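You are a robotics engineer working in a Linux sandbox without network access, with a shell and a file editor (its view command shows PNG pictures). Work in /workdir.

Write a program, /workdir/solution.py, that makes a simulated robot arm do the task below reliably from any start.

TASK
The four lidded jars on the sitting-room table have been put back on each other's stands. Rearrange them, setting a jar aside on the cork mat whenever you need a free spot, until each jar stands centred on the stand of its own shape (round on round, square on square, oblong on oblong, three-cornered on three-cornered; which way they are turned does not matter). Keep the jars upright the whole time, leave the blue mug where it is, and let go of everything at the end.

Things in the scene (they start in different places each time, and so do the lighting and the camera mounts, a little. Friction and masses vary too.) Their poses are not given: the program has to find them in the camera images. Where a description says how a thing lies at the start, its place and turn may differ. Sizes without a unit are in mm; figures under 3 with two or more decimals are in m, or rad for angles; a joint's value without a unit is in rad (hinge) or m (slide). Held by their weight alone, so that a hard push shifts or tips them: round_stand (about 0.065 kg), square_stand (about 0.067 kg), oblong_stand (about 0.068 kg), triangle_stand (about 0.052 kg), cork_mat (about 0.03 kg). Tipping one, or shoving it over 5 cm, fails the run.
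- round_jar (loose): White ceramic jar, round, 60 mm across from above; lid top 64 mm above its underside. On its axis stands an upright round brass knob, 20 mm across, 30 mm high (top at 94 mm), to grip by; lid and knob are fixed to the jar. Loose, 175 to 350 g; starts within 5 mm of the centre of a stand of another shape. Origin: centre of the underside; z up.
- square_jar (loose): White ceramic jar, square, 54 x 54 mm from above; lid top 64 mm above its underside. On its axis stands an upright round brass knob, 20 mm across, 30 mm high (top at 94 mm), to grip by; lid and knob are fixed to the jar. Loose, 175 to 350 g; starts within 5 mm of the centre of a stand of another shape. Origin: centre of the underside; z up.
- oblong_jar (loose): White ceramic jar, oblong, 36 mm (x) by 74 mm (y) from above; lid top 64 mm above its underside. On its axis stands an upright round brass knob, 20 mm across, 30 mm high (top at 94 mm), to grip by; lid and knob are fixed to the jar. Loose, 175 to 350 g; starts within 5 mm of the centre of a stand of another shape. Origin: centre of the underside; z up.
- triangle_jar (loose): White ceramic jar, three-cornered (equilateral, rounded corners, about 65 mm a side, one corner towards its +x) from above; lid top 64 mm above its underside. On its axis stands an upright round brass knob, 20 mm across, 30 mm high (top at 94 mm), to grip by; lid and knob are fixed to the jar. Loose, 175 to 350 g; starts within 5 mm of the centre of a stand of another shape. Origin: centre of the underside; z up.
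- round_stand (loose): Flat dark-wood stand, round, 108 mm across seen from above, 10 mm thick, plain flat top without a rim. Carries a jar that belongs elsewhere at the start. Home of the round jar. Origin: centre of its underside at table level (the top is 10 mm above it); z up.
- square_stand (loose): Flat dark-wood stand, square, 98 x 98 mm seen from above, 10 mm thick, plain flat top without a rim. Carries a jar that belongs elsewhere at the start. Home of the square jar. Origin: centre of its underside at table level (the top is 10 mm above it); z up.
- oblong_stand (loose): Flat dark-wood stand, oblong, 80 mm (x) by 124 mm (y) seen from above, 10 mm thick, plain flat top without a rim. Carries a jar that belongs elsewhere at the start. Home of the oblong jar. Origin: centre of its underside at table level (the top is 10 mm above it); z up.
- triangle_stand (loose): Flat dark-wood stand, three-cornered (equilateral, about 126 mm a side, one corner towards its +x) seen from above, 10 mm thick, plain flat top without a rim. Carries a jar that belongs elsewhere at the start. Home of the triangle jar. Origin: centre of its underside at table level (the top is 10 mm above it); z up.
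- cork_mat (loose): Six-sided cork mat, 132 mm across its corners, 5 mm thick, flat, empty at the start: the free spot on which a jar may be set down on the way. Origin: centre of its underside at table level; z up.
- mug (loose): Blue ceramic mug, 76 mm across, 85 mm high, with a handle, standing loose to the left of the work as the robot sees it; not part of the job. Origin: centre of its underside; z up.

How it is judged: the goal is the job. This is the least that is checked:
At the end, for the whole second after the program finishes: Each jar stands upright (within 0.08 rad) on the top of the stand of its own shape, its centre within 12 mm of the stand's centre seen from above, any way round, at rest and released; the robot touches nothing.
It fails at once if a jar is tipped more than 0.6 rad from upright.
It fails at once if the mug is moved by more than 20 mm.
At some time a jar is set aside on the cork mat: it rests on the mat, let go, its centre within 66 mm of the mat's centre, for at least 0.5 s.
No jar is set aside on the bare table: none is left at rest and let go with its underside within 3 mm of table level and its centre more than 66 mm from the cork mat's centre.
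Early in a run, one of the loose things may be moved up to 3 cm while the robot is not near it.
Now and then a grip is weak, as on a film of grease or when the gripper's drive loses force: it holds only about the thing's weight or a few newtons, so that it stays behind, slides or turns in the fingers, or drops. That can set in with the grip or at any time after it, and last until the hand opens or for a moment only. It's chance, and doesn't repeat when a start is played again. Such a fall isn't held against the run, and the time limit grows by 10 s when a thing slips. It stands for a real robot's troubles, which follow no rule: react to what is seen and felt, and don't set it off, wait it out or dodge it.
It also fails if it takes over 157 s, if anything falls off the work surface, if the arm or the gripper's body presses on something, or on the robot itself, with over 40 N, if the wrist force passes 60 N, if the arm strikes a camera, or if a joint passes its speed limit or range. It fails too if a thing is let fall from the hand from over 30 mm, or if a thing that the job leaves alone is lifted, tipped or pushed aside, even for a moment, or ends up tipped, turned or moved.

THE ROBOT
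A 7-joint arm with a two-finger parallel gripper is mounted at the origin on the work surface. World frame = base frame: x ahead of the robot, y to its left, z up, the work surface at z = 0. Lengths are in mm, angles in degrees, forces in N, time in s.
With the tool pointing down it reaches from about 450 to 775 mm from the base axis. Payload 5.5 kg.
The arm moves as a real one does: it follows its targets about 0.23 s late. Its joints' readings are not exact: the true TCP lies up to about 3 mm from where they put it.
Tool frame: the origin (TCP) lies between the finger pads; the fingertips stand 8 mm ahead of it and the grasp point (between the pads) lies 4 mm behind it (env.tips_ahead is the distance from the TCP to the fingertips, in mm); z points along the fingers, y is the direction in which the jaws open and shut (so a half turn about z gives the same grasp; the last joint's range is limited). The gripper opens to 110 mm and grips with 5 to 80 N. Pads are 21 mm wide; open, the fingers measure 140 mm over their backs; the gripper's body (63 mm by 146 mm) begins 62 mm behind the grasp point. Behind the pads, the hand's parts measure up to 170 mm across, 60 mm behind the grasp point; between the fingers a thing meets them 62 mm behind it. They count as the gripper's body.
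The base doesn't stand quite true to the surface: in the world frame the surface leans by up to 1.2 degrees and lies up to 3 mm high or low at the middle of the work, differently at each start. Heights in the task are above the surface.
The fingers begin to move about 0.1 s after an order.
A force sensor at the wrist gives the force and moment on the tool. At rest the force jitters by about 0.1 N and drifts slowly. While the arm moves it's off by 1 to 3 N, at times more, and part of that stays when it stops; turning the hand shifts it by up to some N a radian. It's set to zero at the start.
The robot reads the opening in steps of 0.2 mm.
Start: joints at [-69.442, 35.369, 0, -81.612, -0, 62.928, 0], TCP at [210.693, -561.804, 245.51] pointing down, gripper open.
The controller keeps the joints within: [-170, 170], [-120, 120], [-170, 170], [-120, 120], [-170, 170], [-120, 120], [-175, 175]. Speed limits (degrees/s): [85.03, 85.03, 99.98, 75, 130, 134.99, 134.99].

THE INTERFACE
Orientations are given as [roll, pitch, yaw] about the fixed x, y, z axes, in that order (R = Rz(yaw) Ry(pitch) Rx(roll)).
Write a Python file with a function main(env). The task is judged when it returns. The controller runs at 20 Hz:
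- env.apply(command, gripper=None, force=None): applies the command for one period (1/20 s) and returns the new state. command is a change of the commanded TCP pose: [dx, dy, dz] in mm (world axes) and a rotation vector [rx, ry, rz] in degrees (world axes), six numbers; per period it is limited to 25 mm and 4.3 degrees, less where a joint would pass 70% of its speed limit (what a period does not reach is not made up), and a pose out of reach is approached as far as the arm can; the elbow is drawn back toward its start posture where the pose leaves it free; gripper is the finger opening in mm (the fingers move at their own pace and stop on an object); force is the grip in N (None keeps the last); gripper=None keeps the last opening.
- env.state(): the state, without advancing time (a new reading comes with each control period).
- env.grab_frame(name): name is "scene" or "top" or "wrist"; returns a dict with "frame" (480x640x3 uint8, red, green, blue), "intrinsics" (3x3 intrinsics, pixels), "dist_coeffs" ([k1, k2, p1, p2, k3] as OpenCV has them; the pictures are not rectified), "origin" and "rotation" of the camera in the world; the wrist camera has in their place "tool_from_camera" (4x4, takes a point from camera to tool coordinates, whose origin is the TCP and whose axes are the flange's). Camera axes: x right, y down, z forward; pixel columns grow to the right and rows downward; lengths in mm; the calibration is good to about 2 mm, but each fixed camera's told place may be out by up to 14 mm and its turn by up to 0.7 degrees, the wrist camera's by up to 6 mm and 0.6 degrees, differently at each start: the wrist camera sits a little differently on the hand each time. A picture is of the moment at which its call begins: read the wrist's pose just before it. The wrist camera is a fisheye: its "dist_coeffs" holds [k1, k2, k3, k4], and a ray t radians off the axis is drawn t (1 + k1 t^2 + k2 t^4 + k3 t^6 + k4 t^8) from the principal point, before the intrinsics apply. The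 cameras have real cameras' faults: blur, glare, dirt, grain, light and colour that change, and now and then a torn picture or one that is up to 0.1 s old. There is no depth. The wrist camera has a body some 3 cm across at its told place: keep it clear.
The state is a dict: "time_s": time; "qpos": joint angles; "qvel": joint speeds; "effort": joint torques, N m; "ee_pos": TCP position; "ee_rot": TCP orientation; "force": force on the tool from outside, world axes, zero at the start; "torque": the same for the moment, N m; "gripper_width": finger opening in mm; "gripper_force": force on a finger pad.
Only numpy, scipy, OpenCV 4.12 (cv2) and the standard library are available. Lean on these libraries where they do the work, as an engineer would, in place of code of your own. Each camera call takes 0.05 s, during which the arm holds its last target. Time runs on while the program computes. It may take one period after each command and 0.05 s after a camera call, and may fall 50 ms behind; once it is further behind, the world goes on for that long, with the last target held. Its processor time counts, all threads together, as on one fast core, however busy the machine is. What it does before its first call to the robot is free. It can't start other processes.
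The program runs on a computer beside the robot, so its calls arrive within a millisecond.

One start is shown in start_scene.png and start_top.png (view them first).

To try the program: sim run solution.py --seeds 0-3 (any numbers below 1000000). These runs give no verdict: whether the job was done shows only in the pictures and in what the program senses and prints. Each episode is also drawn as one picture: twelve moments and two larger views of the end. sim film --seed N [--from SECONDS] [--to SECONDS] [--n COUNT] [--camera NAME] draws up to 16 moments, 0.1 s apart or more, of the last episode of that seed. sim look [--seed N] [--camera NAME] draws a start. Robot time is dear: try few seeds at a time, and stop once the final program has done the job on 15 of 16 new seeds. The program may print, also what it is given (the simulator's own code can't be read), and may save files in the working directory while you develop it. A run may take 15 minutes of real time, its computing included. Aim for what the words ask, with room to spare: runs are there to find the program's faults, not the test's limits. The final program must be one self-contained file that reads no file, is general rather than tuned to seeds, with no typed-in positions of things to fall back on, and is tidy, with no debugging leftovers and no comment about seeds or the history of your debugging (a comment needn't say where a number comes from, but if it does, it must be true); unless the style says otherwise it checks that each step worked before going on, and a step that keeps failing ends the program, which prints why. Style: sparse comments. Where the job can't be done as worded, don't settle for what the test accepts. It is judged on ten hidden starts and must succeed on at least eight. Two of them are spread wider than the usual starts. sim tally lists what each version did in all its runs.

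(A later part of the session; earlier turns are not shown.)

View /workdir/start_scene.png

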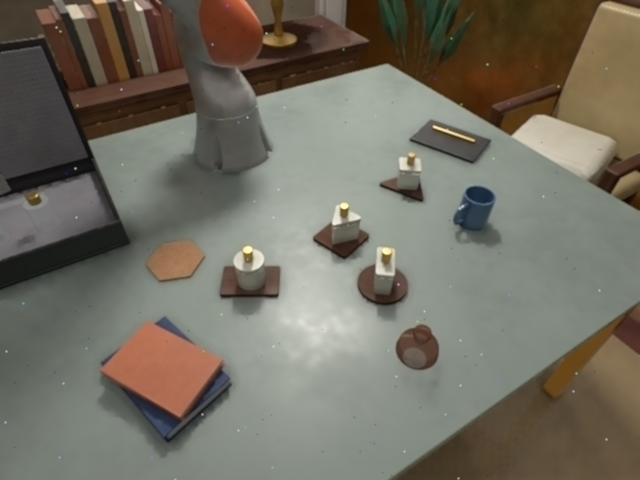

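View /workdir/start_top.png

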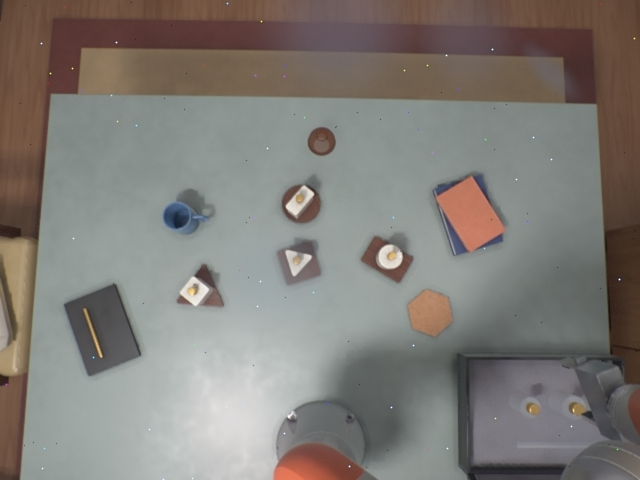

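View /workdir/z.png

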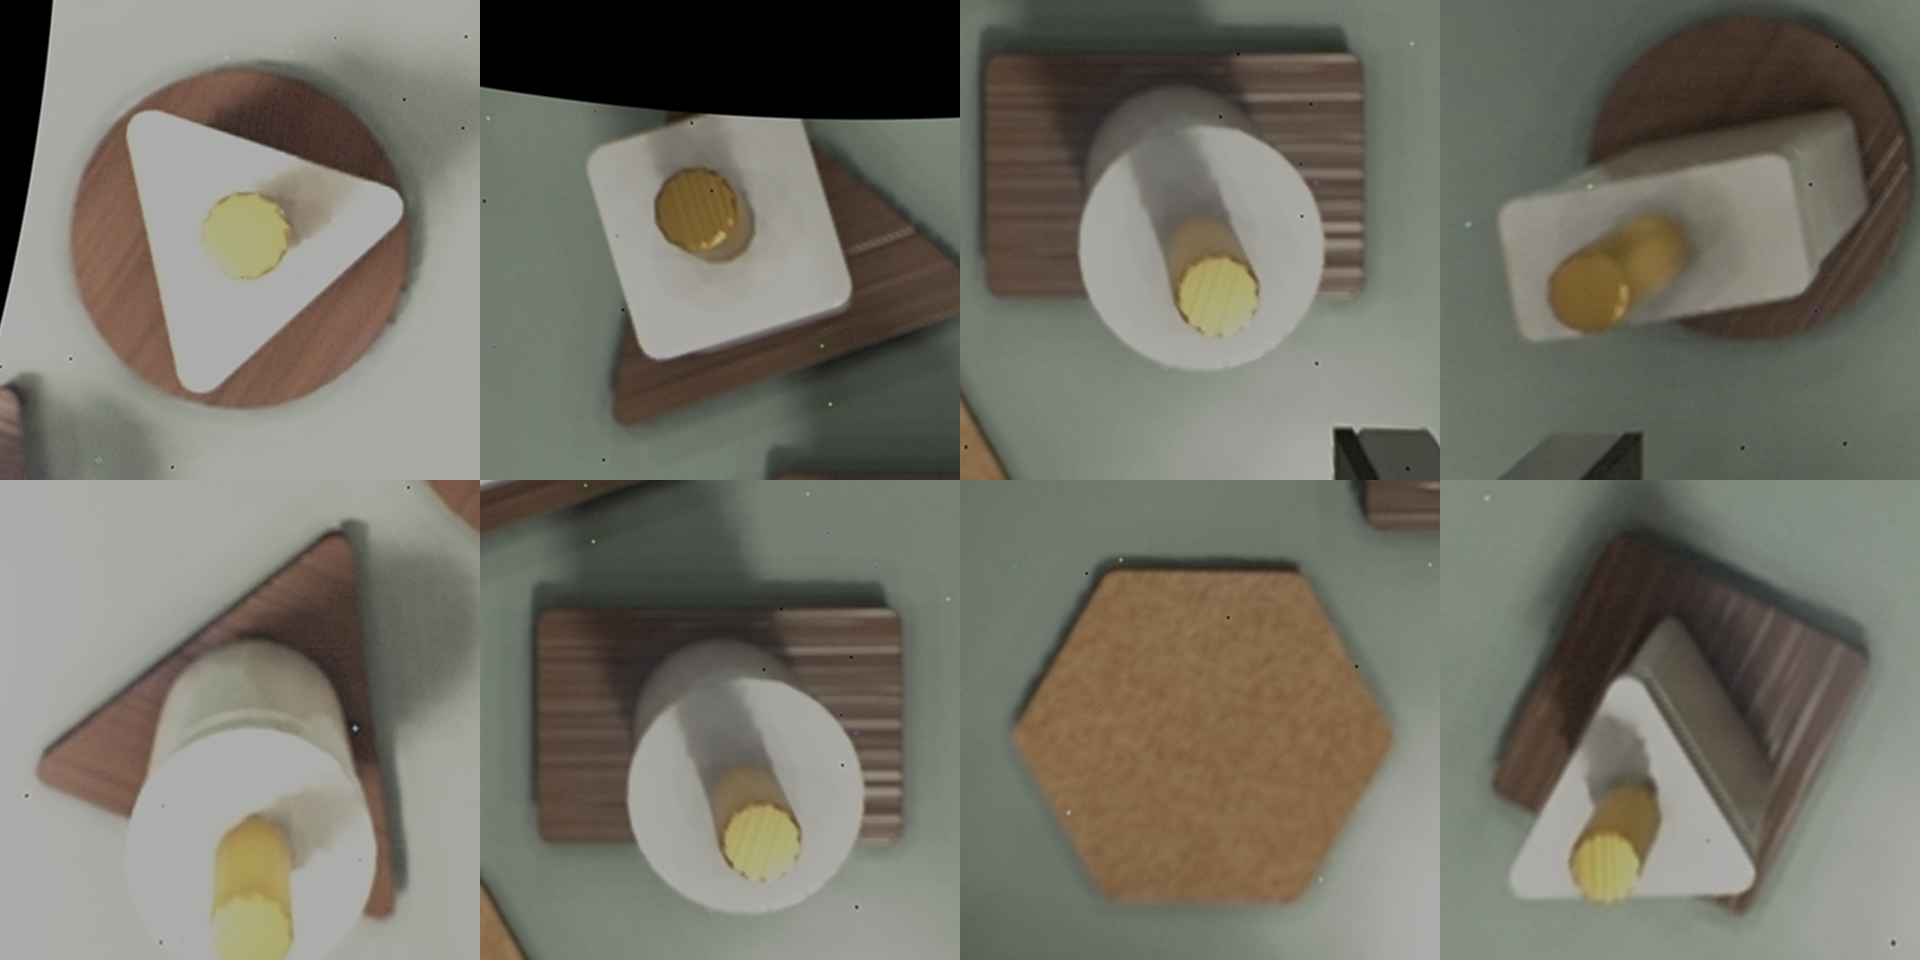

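```bash
cd /workdir; cat > vis.py <<'E'
import cv2
import numpy as np
from scipy.ndimage import map_coordinates
from scipy.optimize import least_squares, linear_sum_assignment
from scipy.spatial.transform import Rotation

cv2.setNumThreads(1)

SHAPES = ("round", "square", "oblong", "triangle")
STAND_H, MAT_H, LID_H, KNOB_H = 10.0, 5.0, 64.0, 94.0
# Mixes of red, green and blue that are higher inside each kind of part than around it.
CONTRAST = {"stand": (0.95, -1.05, -0.05), "mat": (0.7, -0.2, -0.5),
            "lid": (0.0, 0.15, 0.15), "knob": (0.3, 0.3, -0.6)}


def turn(angle):
    c, s = np.cos(angle), np.sin(angle)
    return np.array([[c, -s], [s, c]])


def polygon(corners, radius):
    a = np.arange(corners) * 2 * np.pi / corners
    return radius * np.c_[np.cos(a), np.sin(a)]


def rectangle(x, y):
    return np.array([[x, y], [-x, y], [-x, -y], [x, -y]], float)


class Outline:
    """A convex polygon grown by a corner radius, as evenly spaced points with normals."""

    def __init__(self, kind, core, radius, symmetry, bottom, top, count=96):
        rays = polygon(360, 1) @ turn(0.001)
        rim = core[np.argmax(rays @ core.T, axis=1)] + radius * rays
        rim = np.vstack([rim, rim[:1]])
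        arc = np.r_[0, np.cumsum(np.linalg.norm(np.diff(rim, axis=0), axis=1))]
        at = np.linspace(0, arc[-1], count, endpoint=False)
        self.points = np.column_stack([np.interp(at, arc, c) for c in rim.T])
        along = np.roll(self.points, -1, 0) - np.roll(self.points, 1, 0)
        self.normals = along @ turn(np.pi / 2) / np.linalg.norm(along, axis=1, keepdims=True)
        self.radius = np.linalg.norm(rim, axis=1).max()
        self.yaws = np.radians(np.arange(0, 360 / symmetry, 6)) if symmetry else np.zeros(1)
        self.kind, self.bottom, self.top = kind, bottom, top


DOT = np.zeros((1, 2))
STANDS = {s: Outline("stand", *g, 0, STAND_H) for s, g in zip(SHAPES, [
    (DOT, 54, 0), (rectangle(44, 44), 5, 4), (rectangle(35, 57), 5, 2), (polygon(3, 68), 5, 3)])}
LIDS = {s: Outline("lid", *g, 0, LID_H) for s, g in zip(SHAPES, [
    (DOT, 30, 0), (rectangle(21, 21), 6, 4), (rectangle(12, 31), 6, 2), (polygon(3, 33), 6, 3)])}
MAT = Outline("mat", polygon(6, 62), 4, 6, 0, MAT_H)
KNOB = Outline("knob", DOT, 10, 0, LID_H, KNOB_H, 36)


def pose_matrix(position, rpy):
    pose = np.eye(4)
    pose[:3, :3] = Rotation.from_euler("xyz", rpy, degrees=True).as_matrix()
    pose[:3, 3] = position
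    return pose


class View:
    """A picture, balanced so that the table is mid grey, and the camera that took it."""

    def __init__(self, shot, image, pose, fisheye):
        self.K, self.dist = np.array(shot["intrinsics"]), np.array(shot["dist_coeffs"])
        self.pose, self.fisheye = pose, fisheye
        image = cv2.medianBlur(image, 3).astype(np.float32)
        self.image = image * (100 / np.median(image[100:300:4, 100:540:4], axis=(0, 1)))
        self.last_row = 295 if fisheye else 476
        self.fields = {}

    @property
    def origin(self):
        return self.pose[:3, 3]

    def field(self, kind):
        if kind not in self.fields:
            self.fields[kind] = cv2.GaussianBlur(self.image @ np.float32(CONTRAST[kind]), (0, 0), 0.8)
        return self.fields[kind]

    def project(self, xy, z):
        world = np.concatenate([xy, np.broadcast_to(z, xy.shape[:-1])[..., None]], -1)
        local = ((world - self.origin) @ self.pose[:3, :3]).reshape(-1, 1, 3)
        local[..., 2] = np.maximum(local[..., 2], 1)
        model = cv2.fisheye if self.fisheye else cv2
        return model.projectPoints(local, np.zeros(3), np.zeros(3), self.K, self.dist)[0].reshape(xy.shape)

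    def sees(self, uv):
        return (uv[..., 0] > 3) & (uv[..., 0] < 636) & (uv[..., 1] > 3) & (uv[..., 1] < self.last_row)

    def plan(self, image, grid, z):
        """The image resampled on a level world grid, and where that grid is in sight."""
        uv = self.project(grid.cells[::4, ::4], z)
        index = np.indices(grid.cells.shape[:2], np.float32) / 4
        uv = cv2.remap(uv.astype(np.float32), index[1], index[0], cv2.INTER_LINEAR, borderMode=cv2.BORDER_REPLICATE)
        return cv2.remap(image, uv, None, cv2.INTER_LINEAR, borderMode=cv2.BORDER_REPLICATE), self.sees(uv)


class Grid:
    def __init__(self, low, high, step):
        self.low, self.step = np.asarray(low, float), step
        size = np.ceil((high - self.low) / step / 4).astype(int) * 4 + 1
        self.cells = self.low + step * np.moveaxis(np.indices(size), 0, -1)

    def index(self, xy):
        return np.clip(np.rint((xy - self.low) / self.step), 0, np.array(self.cells.shape[:2]) - 1).astype(int)

    def peak(self, score):
        return np.unravel_index(np.argmax(score), score.shape)


def match(view, outline, grid, base, yaws=None):
    """For each cell, how well the outline's edges fit there (up to 1), and at which yaw."""
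    pad = 4 * int(outline.radius / grid.step / 4 + 1)
    wide = Grid(grid.low - pad * grid.step, grid.cells[-1, -1] + (pad - 0.5) * grid.step, grid.step)
    plan, seen = view.plan(view.field(outline.kind), wide, base + outline.top)
    slope = np.array(np.gradient(cv2.GaussianBlur(plan, (0, 0), 0.8))) * seen
    slope /= np.hypot(np.hypot(*slope), 1.5)
    rows, cols = grid.cells.shape[:2]
    yaws = outline.yaws if yaws is None else yaws
    scores = np.zeros((len(yaws), rows, cols), np.float32)
    for score, yaw in zip(scores, yaws):
        spots = np.rint(outline.points[::2] @ turn(-yaw) / grid.step).astype(int) + pad
        for (i, j), (nx, ny) in zip(spots, (outline.normals[::2] @ turn(-yaw)).tolist()):
            score -= nx * slope[0, i:i + rows, j:j + cols] + ny * slope[1, i:i + rows, j:j + cols]
    return scores.max(0) / len(spots), np.asarray(yaws)[scores.argmax(0)]


def overview(view):
    grid = Grid((250, -550), (800, 550), 2.5)
    def best(outlines, slack):
        score = np.max([match(view, o, grid, 0 if o.kind in ("stand", "mat") else STAND_H)[0] for o in outlines], 0)
        return cv2.dilate(score, np.ones((slack, slack)))
    st, li, kn = best(STANDS.values(), 5), best(LIDS.values(), 1), best([KNOB], 3)
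    return grid, (st + li + kn) / 3, best([MAT], 1), (st, li, kn)

def peaks(grid, score, count):
    score = score.copy(); out = []
    for _ in range(count):
        at = grid.peak(score)
        out.append((grid.cells[at], score[at]))
        score[np.linalg.norm(grid.cells - grid.cells[at], axis=-1) < 70] = -1
    return out
E
cat > t1.py <<'E'
from vis import *
import pickle,time
log,tr=pickle.load(open('data/a0.pkl','rb'))
f=log[0][2]
for s in range(24):
    im=cv2.imread(f'tops/t{s}.png')[...,::-1].copy()
    t=time.time(); v=View(f,im,pose_matrix(f['origin'],f['rotation']),False)
    g,j,m,parts=overview(v)
    print(s,[round(float(p[1]),2) for p in peaks(g,j,6)],[round(float(p[1]),2) for p in peaks(g,m,3)],[int(np.hypot(*p[0])) for p in peaks(g,j,4)+peaks(g,m,1)],round(time.time()-t,2))
E
python3 t1.py
```

```text
0 [0.91, 0.91, 0.89, 0.71, 0.41, 0.4] [0.96, 0.54, 0.53] [426, 477, 495, 573, 667] 4.59
1 [0.91, 0.89, 0.85, 0.79, 0.4, 0.39] [0.94, 0.56, 0.54] [440, 477, 600, 545, 580] 2.09
2 [0.92, 0.91, 0.91, 0.85, 0.44, 0.4] [0.96, 0.6, 0.56] [581, 546, 659, 703, 468] 1.86
3 [0.95, 0.93, 0.9, 0.89, 0.44, 0.41] [0.96, 0.55, 0.55] [479, 575, 611, 505, 489] 1.77
4 [0.95, 0.93, 0.92, 0.9, 0.42, 0.38] [0.94, 0.61, 0.6] [484, 615, 623, 467, 646] 1.84
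5 [0.9, 0.9, 0.83, 0.77, 0.41, 0.41] [0.96, 0.57, 0.53] [622, 468, 673, 490, 526] 1.45
6 [0.93, 0.93, 0.9, 0.89, 0.44, 0.38] [0.96, 0.59, 0.57] [469, 608, 609, 522, 472] 1.29
7 [0.95, 0.94, 0.91, 0.89, 0.43, 0.42] [0.96, 0.58, 0.57] [452, 526, 662, 658, 422] 1.45
8 [0.95, 0.93, 0.92, 0.9, 0.49, 0.38] [0.96, 0.59, 0.55] [478, 681, 471, 680, 515] 1.24
9 [0.92, 0.88, 0.82, 0.82, 0.43, 0.4] [0.92, 0.59, 0.54] [488, 543, 542, 703, 662] 1.27
10 [0.93, 0.92, 0.9, 0.89, 0.42, 0.41] [0.97, 0.59, 0.53] [615, 687, 562, 675, 479] 1.54
11 [0.72, 0.71, 0.62, 0.6, 0.35, 0.32] [0.79, 0.49, 0.4] [541, 573, 486, 645, 430] 1.65
12 [0.94, 0.94, 0.93, 0.91, 0.4, 0.37] [0.97, 0.61, 0.51] [432, 469, 675, 556, 654] 1.56
13 [0.93, 0.92, 0.91, 0.9, 0.43, 0.42] [0.96, 0.57, 0.54] [617, 491, 607, 514, 471] 1.46
14 [0.91, 0.89, 0.87, 0.82, 0.4, 0.35] [0.97, 0.61, 0.53] [681, 653, 496, 489, 584] 1.12
15 [0.96, 0.93, 0.93, 0.9, 0.46, 0.42] [0.96, 0.62, 0.52] [468, 590, 474, 668, 526] 1.16
16 [0.95, 0.91, 0.91, 0.85, 0.44, 0.43] [0.95, 0.57, 0.54] [460, 586, 668, 478, 478] 1.39
17 [0.95, 0.94, 0.9, 0.9, 0.43, 0.4] [0.97, 0.57, 0.56] [514, 491, 693, 521, 666] 1.16
18 [0.89, 0.88, 0.83, 0.81, 0.45, 0.39] [0.94, 0.55, 0.52] [489, 536, 682, 657, 500] 1.19
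19 [0.95, 0.93, 0.92, 0.9, 0.43, 0.42] [0.95, 0.58, 0.54] [497, 662, 637, 467, 569] 1.17
20 [0.92, 0.91, 0.91, 0.86, 0.42, 0.37] [0.97, 0.64, 0.52] [469, 465, 663, 479, 654] 1.18
21 [0.91, 0.9, 0.89, 0.85, 0.41, 0.37] [0.97, 0.58, 0.56] [639, 545, 577, 699, 605] 1.01
22 [0.93, 0.93, 0.92, 0.8, 0.47, 0.42] [0.96, 0.6, 0.6] [501, 610, 689, 495, 542] 1.06
23 [0.92, 0.92, 0.91, 0.89, 0.45, 0.39] [0.96, 0.59, 0.56] [486, 637, 585, 477, 449] 1.02
```

```bash
cd /workdir; cat >> vis.py <<'E'

def refine(view, outline, xy, yaw, base, hidden=None, dbg=None):
    """Slide and turn the outline onto the picture's edges. Returns xy, yaw and the share that fits."""
    xy = np.array(xy, float)
    for reach in (5, 3, 2):
        arms, normals = outline.points @ turn(-yaw), outline.normals @ turn(-yaw)
        points = xy + arms
        facing = np.sum((view.origin[:2] - points) * normals, axis=1)
        z = base + np.where((facing > 0) & (outline.kind == "knob"), outline.bottom, outline.top)
        steps = np.arange(-reach - 0.5, reach + 0.6, 0.5)
        uv = view.project(points[:, None] + steps[:, None] * normals[:, None], z[:, None])
        usable = view.sees(uv).all(1)
        if outline.kind != "knob":
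            usable &= facing * (outline.top - outline.bottom) / (view.origin[2] - base) < 1.5
        if hidden is not None:
            usable &= [cv2.pointPolygonTest(hidden, p, True) < -4 for p in uv[:, len(steps) // 2].tolist()]
        profile = map_coordinates(view.field(outline.kind), uv.T[::-1], order=1).T
        drop = profile[:, :-2] - profile[:, 2:]
        strength = drop.max(1)
        crest = np.maximum(drop - 0.6 * strength[:, None], 0)
        offset = crest @ steps[1:-1] / (crest.sum(1) + 1e-9)
        found = usable & (strength > 1.0)
        weight = found * np.minimum(strength / 4, 1)
        J = np.c_[normals, (arms[:, 0] * normals[:, 1] - arms[:, 1] * normals[:, 0]) / outline.radius]
        step = np.zeros(3)
        for _ in range(4):
            w = weight / (1 + ((offset - J @ step) / (0.4 * reach)) ** 2)
            step = np.linalg.solve(J.T * w @ J + 0.05 * np.eye(3), J.T * w @ offset)
        xy += step[:2]
        yaw += step[2] / outline.radius * (len(outline.yaws) > 1)
    good = found & (np.abs(offset - J @ step) < 1.0)
    if dbg is not None: dbg.update(res=offset - J @ step,found=found,uv=view.project(points+offset[:,None]*normals,z),good=good,strength=strength)
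    firmness = np.linalg.eigvalsh(normals[good].T @ normals[good])[0] / len(good) * 2
    return xy, yaw, firmness

def shadow(view, outline, xy, yaw, base):
    rim = xy + outline.points[::3] @ turn(-yaw)
    knob = xy + KNOB.points[::3]
    uv = np.vstack([view.project(rim, base), view.project(rim, base + LID_H), view.project(knob, base + KNOB_H)])
    return cv2.convexHull(uv.astype(np.float32))

def search(view, outline, xy, base, reach=40, yaws=None):
    grid = Grid(xy - reach, xy + reach, 2.0)
    score, yaw = match(view, outline, grid, base, yaws)
    at = grid.peak(score)
    return grid.cells[at], yaw[at], score[at]
E
cat > t2.py <<'E'
from vis import *
import pickle,time
np.set_printoptions(precision=2,suppress=True,linewidth=200)
for k in (0,11):
    log,tr=pickle.load(open(f'data/a{k}.pkl','rb'))
    f=log[0][2]; v=View(f,f['frame'],pose_matrix(f['origin'],f['rotation']),False)
    g,j,m,parts=overview(v)
    W=[View(f,f['frame'],pose_matrix(s['ee_pos'],s['ee_rot'])@f['tool_from_camera'],True) for n,s,f in log if n=='wrist'][::2]
    ims=[np.clip(w.image*1.3,0,255).astype('u1')[...,::-1].copy() for w in W]
    def draw(i,d):
        for p,g_ in zip(d['uv'][d['found']],d['good'][d['found']]): cv2.circle(ims[i],tuple(np.rint(p).astype(int)),1,(0,255,0) if g_ else (0,0,255),-1)
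    for xy,_ in peaks(g,j,4):
        print('spot',xy)
        for i,w in enumerate(W):
            if not w.sees(w.project(xy[None],74.))[0]: continue
            t=time.time()
            L={s:search(w,LIDS[s],xy,10) for s in SHAPES}; S={s:search(w,STANDS[s],xy,0) for s in SHAPES}
            l=max(L,key=lambda s:L[s][2]); st=max(S,key=lambda s:S[s][2])
            d={};a=refine(w,LIDS[l],*L[l][:2],10,dbg=d);draw(i,d); r1=np.median(d['res'][d['found']])
            b=refine(w,STANDS[st],*S[st][:2],0,shadow(w,LIDS[l],a[0],a[1],10),dbg=d);draw(i,d); r2=np.median(d['res'][d['found']])
            c=refine(w,KNOB,a[0],0,10,dbg=d);draw(i,d);r3=np.median(d['res'][d['found']])
            print(i,'off',np.round(xy-w.origin[:2]),l[:3],np.array([L[s][2] for s in SHAPES]),a[0],'%.2f %.2f'%(a[2],r1),'| knob',c[0]-a[0],'%.2f %.2f'%(c[2],r3),'|',st[:3],np.array([S[s][2] for s in SHAPES]),b[0],'%.2f %.2f'%(b[2],r2),'%.2f'%(time.time()-t))
    xy=peaks(g,m,1)[0][0]
    for i,w in enumerate(W):
        if not w.sees(w.project(xy[None],5.))[0]: continue
        p=search(w,MAT,xy,0); d={}; a=refine(w,MAT,*p[:2],0,dbg=d); draw(i,d);print(i,'mat',p[2],a,np.median(d['res'][d['found']]))
    cv2.imwrite(f'w{k}.png',np.vstack([np.hstack(ims[i*3:i*3+3])[:330] for i in range(2)]+[np.hstack(ims[6:]+[ims[0]*0])[:330]]))
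E
python3 t2.py 2>&1 | grep -v -i warn
```

View /workdir/w11.png

```text
  return _methods._mean(a, axis=axis, dtype=dtype,
  ret = ret.dtype.type(ret / rcount)
spot [ 340.  -257.5]
spot [470. -85.]
1 off [-142.  112.] squ [0.48 0.54 0.38 0.46] [471.74 -90.52] 0.00 1.05 | knob [ 3.39 -2.59] 0.32 -0.12 | obl [0.34 0.41 0.67 0.35] [453.24 -85.26] 0.10 0.46 0.17
2 off [-142.  -68.] obl [0.44 0.48 0.6  0.5 ] [471.77 -80.56] 0.04 0.29 | knob [-7.62 -0.95] 0.50 -0.65 | obl [0.37 0.46 0.71 0.4 ] [453.82 -85.73] 0.28 0.24 0.16
3 off [-142. -268.] squ [0.49 0.65 0.45 0.53] [476.22 -51.6 ] 0.13 -0.11 | knob [-2.24 -3.73] 0.14 -0.60 | obl [0.32 0.45 0.6  0.38] [451.8  -83.55] 0.00 -0.04 0.17
spot [457.5 190. ]
2 off [-155.  207.] tri [0.28 0.28 0.31 0.31] [463.18 168.72] 0.00 0.00 | knob [-8.49  4.63] 0.01 0.10 | tri [0.2  0.27 0.25 0.4 ] [440.81 192.77] 0.00 -0.00 0.16
3 off [-155.    7.] rou [0.5  0.45 0.37 0.43] [448.64 191.37] 0.00 1.75 | knob [-9.09 -1.01] 0.44 -0.08 | tri [0.29 0.35 0.42 0.64] [436.06 190.41] 0.11 0.08 0.16
spot [567.5  85. ]
1 off [-45. 282.] tri [0.34 0.3  0.42 0.43] [561.22  57.07] 0.03 -0.09 | knob [1.57 3.42] 0.16 -0.90 | rou [0.68 0.52 0.39 0.43] [557.73  92.92] 0.05 0.13 0.16
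2 off [-45. 102.] tri [0.47 0.42 0.48 0.83] [554.    88.79] 0.34 0.00 | knob [ 1.48 -0.41] 0.50 -0.20 | rou [0.83 0.48 0.36 0.43] [556.32  89.66] 0.42 0.51 0.16
3 off [-45. -98.] tri [0.48 0.47 0.41 0.65] [554.54  84.98] 0.24 0.06 | knob [0.45 0.98] 0.13 -1.12 | rou [0.82 0.51 0.41 0.39] [554.17  89.87] 0.60 0.04 0.16
4 off [-15. -99.] tri [0.48 0.46 0.42 0.54] [561.59 104.1 ] 0.09 0.02 | knob [-0.6 -0.5] 0.06 -1.29 | rou [0.7  0.5  0.39 0.35] [554.38  87.58] 0.39 0.04 0.16
5 off [-45. 101.] tri [0.38 0.39 0.52 0.54] [553.36  87.76] 0.11 -0.00 | knob [ 1.9  -0.34] 0.44 0.04 | rou [0.71 0.49 0.39 0.41] [556.54  87.42] 0.18 0.46 0.16
6 off [7. 7.] tri [0.36 0.38 0.38 0.97] [559.66  81.27] 0.72 0.81 | knob [ 0.41 -0.89] 0.89 -0.38 | rou [0.93 0.47 0.34 0.42] [558.78  83.27] 0.92 0.49 0.30
0 mat 0.8368781 (array([661.15, -52.29]), np.float64(0.7458174007123102), np.float64(0.5050049996433984)) 0.6292545713684259
1 mat 0.90793705 (array([657.25, -56.32]), np.float64(0.7357796294629546), np.float64(0.8585148365108762)) 0.49283945260859907
2 mat 0.9410544 (array([655.33, -56.08]), np.float64(0.7425826036063861), np.float64(0.9408048854299093)) 0.1724007794081651
3 mat 0.94773537 (array([652.17, -52.54]), np.float64(0.7389286113226764), np.float64(0.5051244053553093)) -0.19942589550394174
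4 mat 0.3969352 (array([653.61, -58.15]), np.float64(0.7387424213371617), np.float64(0.0048945194496428585)) -0.022546905172699864
5 mat 0.6507688 (array([655.3 , -57.95]), np.float64(0.7423643916740597), np.float64(0.5766747701270922)) -0.06890061107500953
6 mat 0.61018765 (array([657.13, -61.72]), np.float64(0.7372292296296652), np.float64(0.3077721066256338)) 0.01035459956770938
7 mat 0.6487687 (array([656.26, -58.12]), np.float64(0.7482052386415876), np.float64(0.5417381810279488)) 0.392177756478004
spot [520.  -47.5]
0 off [-23. 308.] squ [0.59 0.68 0.41 0.51] [535.85 -85.26] 0.15 0.06 | knob [-0.49  4.27] 0.10 -0.90 | obl [0.38 0.49 0.73 0.46] [534.88 -51.47] 0.02 -0.27 0.10
1 off [-92. 149.] rou [0.92 0.74 0.43 0.5 ] [534.13 -49.86] 0.50 0.33 | knob [ 1.26 -0.54] 0.44 -1.14 | obl [0.4  0.47 0.82 0.46] [535.13 -51.57] 0.17 -0.25 0.10
2 off [-92. -31.] rou [0.93 0.74 0.31 0.38] [531.3  -47.66] 0.50 0.23 | knob [2.52 1.44] 0.50 -0.98 | obl [0.35 0.44 0.84 0.4 ] [533.24 -46.46] 0.73 -0.21 0.10
3 off [ -92. -231.] rou [0.67 0.56 0.45 0.54] [529.14 -45.97] 0.30 0.29 | knob [-0.43  2.3 ] 0.29 -1.41 | obl [0.41 0.43 0.73 0.47] [530.24 -43.22] 0.11 -0.29 0.10
5 off [-92. -31.] rou [0.89 0.64 0.33 0.43] [532.35 -46.89] 0.31 0.26 | knob [2.1  1.43] 0.50 -0.95 | obl [0.38 0.48 0.82 0.39] [533.55 -46.15] 0.61 -0.45 0.11
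7 off [-92. 129.] rou [0.75 0.65 0.47 0.48] [534.72 -51.04] 0.32 0.23 | knob [-0.64  0.51] 0.29 -1.39 | obl [0.34 0.44 0.77 0.41] [535.37 -52.89] 0.13 -0.62 0.10
spot [487.5 292.5]
2 off [-125.  309.] obl [0.31 0.32 0.75 0.46] [517.68 246.16] 0.16 -0.18 | knob [0. 0.] 0.00 nan | rou [0.76 0.58 0.39 0.45] [508.25 289.93] 0.20 -0.36 0.10
3 off [-125.  109.] obl [0.41 0.41 0.88 0.45] [503.32 297.3 ] 0.32 0.03 | knob [ 0.19 -1.41] 0.24 -1.27 | rou [0.87 0.62 0.42 0.43] [505.26 297.36] 0.22 -0.88 0.09
4 off [-95. 109.] obl [0.35 0.33 0.78 0.43] [504.59 295.17] 0.33 -0.00 | knob [-1.17  1.6 ] 0.39 -1.45 | rou [0.78 0.6  0.43 0.38] [506.54 294.77] 0.13 -1.41 0.10
spot [ 370.  -277.5]
spot [630.   22.5]
1 off [ 18. 219.] squ [0.51 0.69 0.54 0.61] [646.63  18.75] 0.40 0.03 | knob [-0.64 -0.44] 0.39 -1.26 | tri [0.5  0.54 0.52 0.71] [645.85  13.12] 0.16 0.03 0.15
2 off [18. 39.] squ [0.74 0.96 0.36 0.44] [644.83  21.6 ] 0.46 0.71 | knob [-0.11  1.19] 0.36 -1.17 | tri [0.38 0.43 0.42 0.82] [643.93  17.77] 0.61 0.01 0.10
3 off [  18. -161.] squ [0.69 0.87 0.53 0.51] [640.35  22.61] 0.48 0.30 | knob [0.3  1.06] 0.29 -1.26 | tri [0.4  0.49 0.49 0.78] [640.46  21.89] 0.17 -0.12 0.10
4 off [  48. -161.] squ [0.37 0.52 0.41 0.46] [639.6   23.92] 0.22 -0.00 | knob [2.01 1.93] 0.29 -1.40 | tri [0.26 0.36 0.43 0.49] [640.54  21.89] 0.00 -0.04 0.10
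5 off [18. 39.] squ [0.68 0.82 0.4  0.4 ] [644.04  21.2 ] 0.19 0.48 | knob [-1.11  0.17] 0.34 -1.17 | tri [0.29 0.41 0.41 0.68] [643.71  18.18] 0.36 -0.19 0.10
6 off [ 69. -56.] squ [0.69 0.91 0.46 0.73] [649.4   18.15] 0.48 -0.01 | knob [-0.22  0.19] 0.44 -1.28 | tri [0.39 0.49 0.49 0.72] [649.06  15.59] 0.49 -0.30 0.10
7 off [ 18. 199.] tri [0.53 0.55 0.48 0.58] [641.36 -13.6 ] 0.02 -0.18 | knob [-1.4   1.67] 0.05 -1.18 | tri [0.39 0.42 0.43 0.74] [647.14  11.05] 0.04 0.03 0.10
1 mat 0.6440814 (array([425.93,  60.61]), np.float64(0.5318767430140561), np.float64(0.3086967835129842)) -0.08522608292793898
2 mat 0.59399873 (array([420.1 ,  67.57]), np.float64(0.5165676806662274), np.float64(0.17179388262112447)) -0.12290939214346809
3 mat 0.5904061 (array([419.96,  73.19]), np.float64(0.5100128801311958), np.float64(0.08373371210636947)) -0.11393109833578577
6 mat 0.96592075 (array([429.75,  64.69]), np.float64(0.5247472516841315), np.float64(0.15642793277499914)) -1.449326779853302
```

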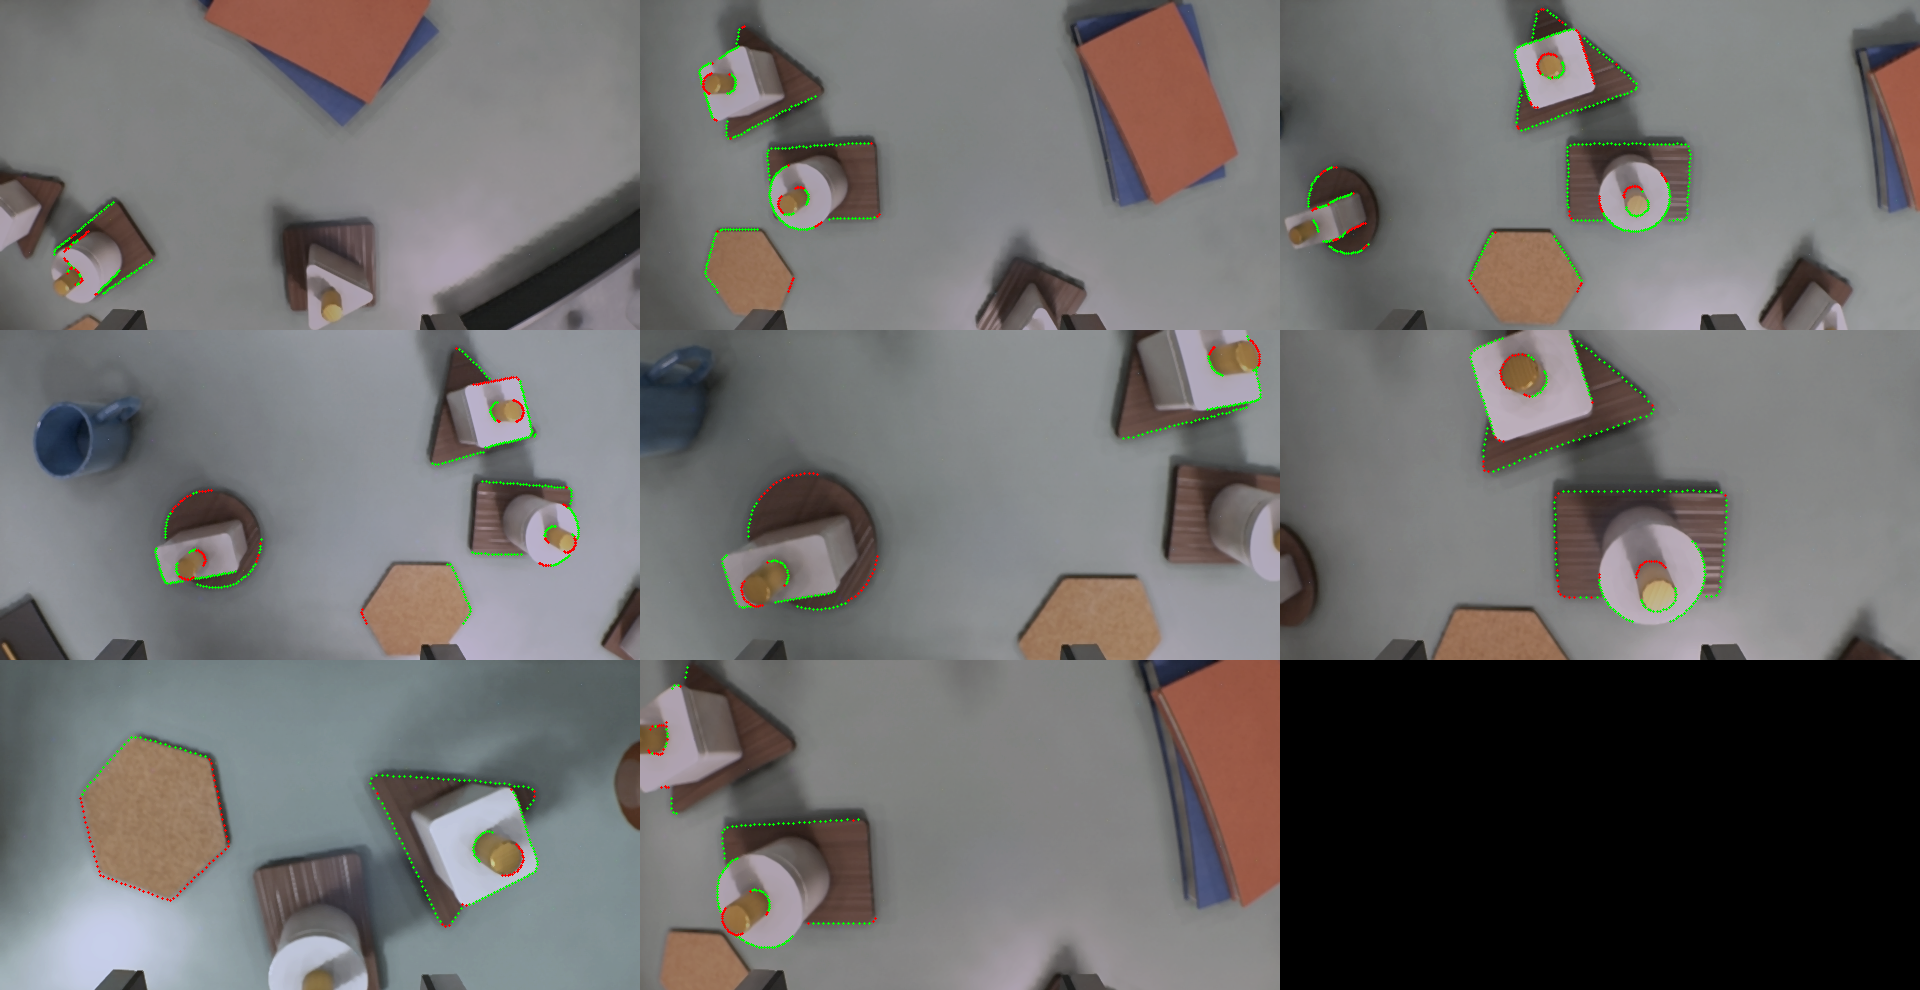

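```bash
cd /workdir; cat > t3.py <<'E'
from vis import *
import pickle,time
log,tr=pickle.load(open('data/a0.pkl','rb'))
f=log[0][2]; out=[]
for s in range(24):
    im=cv2.imread(f'tops/t{s}.png')[...,::-1].copy()
    v=View(f,im,pose_matrix(f['origin'],f['rotation']),False)
    g=Grid((200,-600),(860,600),5.0)
    plan=v.plan(cv2.GaussianBlur(v.image,(0,0),1),g,0)[0]
    table=cv2.medianBlur(np.clip(plan,0,255).astype(np.uint8),61)
    ratio=np.log((plan+10)/(table+10.))
    m=(np.ptp(ratio,axis=2)>0.16)|(ratio.mean(2)<-0.75)
    o=np.clip(plan*1.3,0,255).astype('u1')[...,::-1].copy(); o[m]=(o[m]*0.4+np.array([0,0,150])).astype('u1')
    out.append(cv2.resize(o[::-1,::-1],None,fx=2,fy=2,interpolation=0))
cv2.imwrite('z.png',np.vstack([np.hstack(out[i*4:i*4+4]) for i in range(6)]))
E
python3 t3.py
```

View /workdir/z.png

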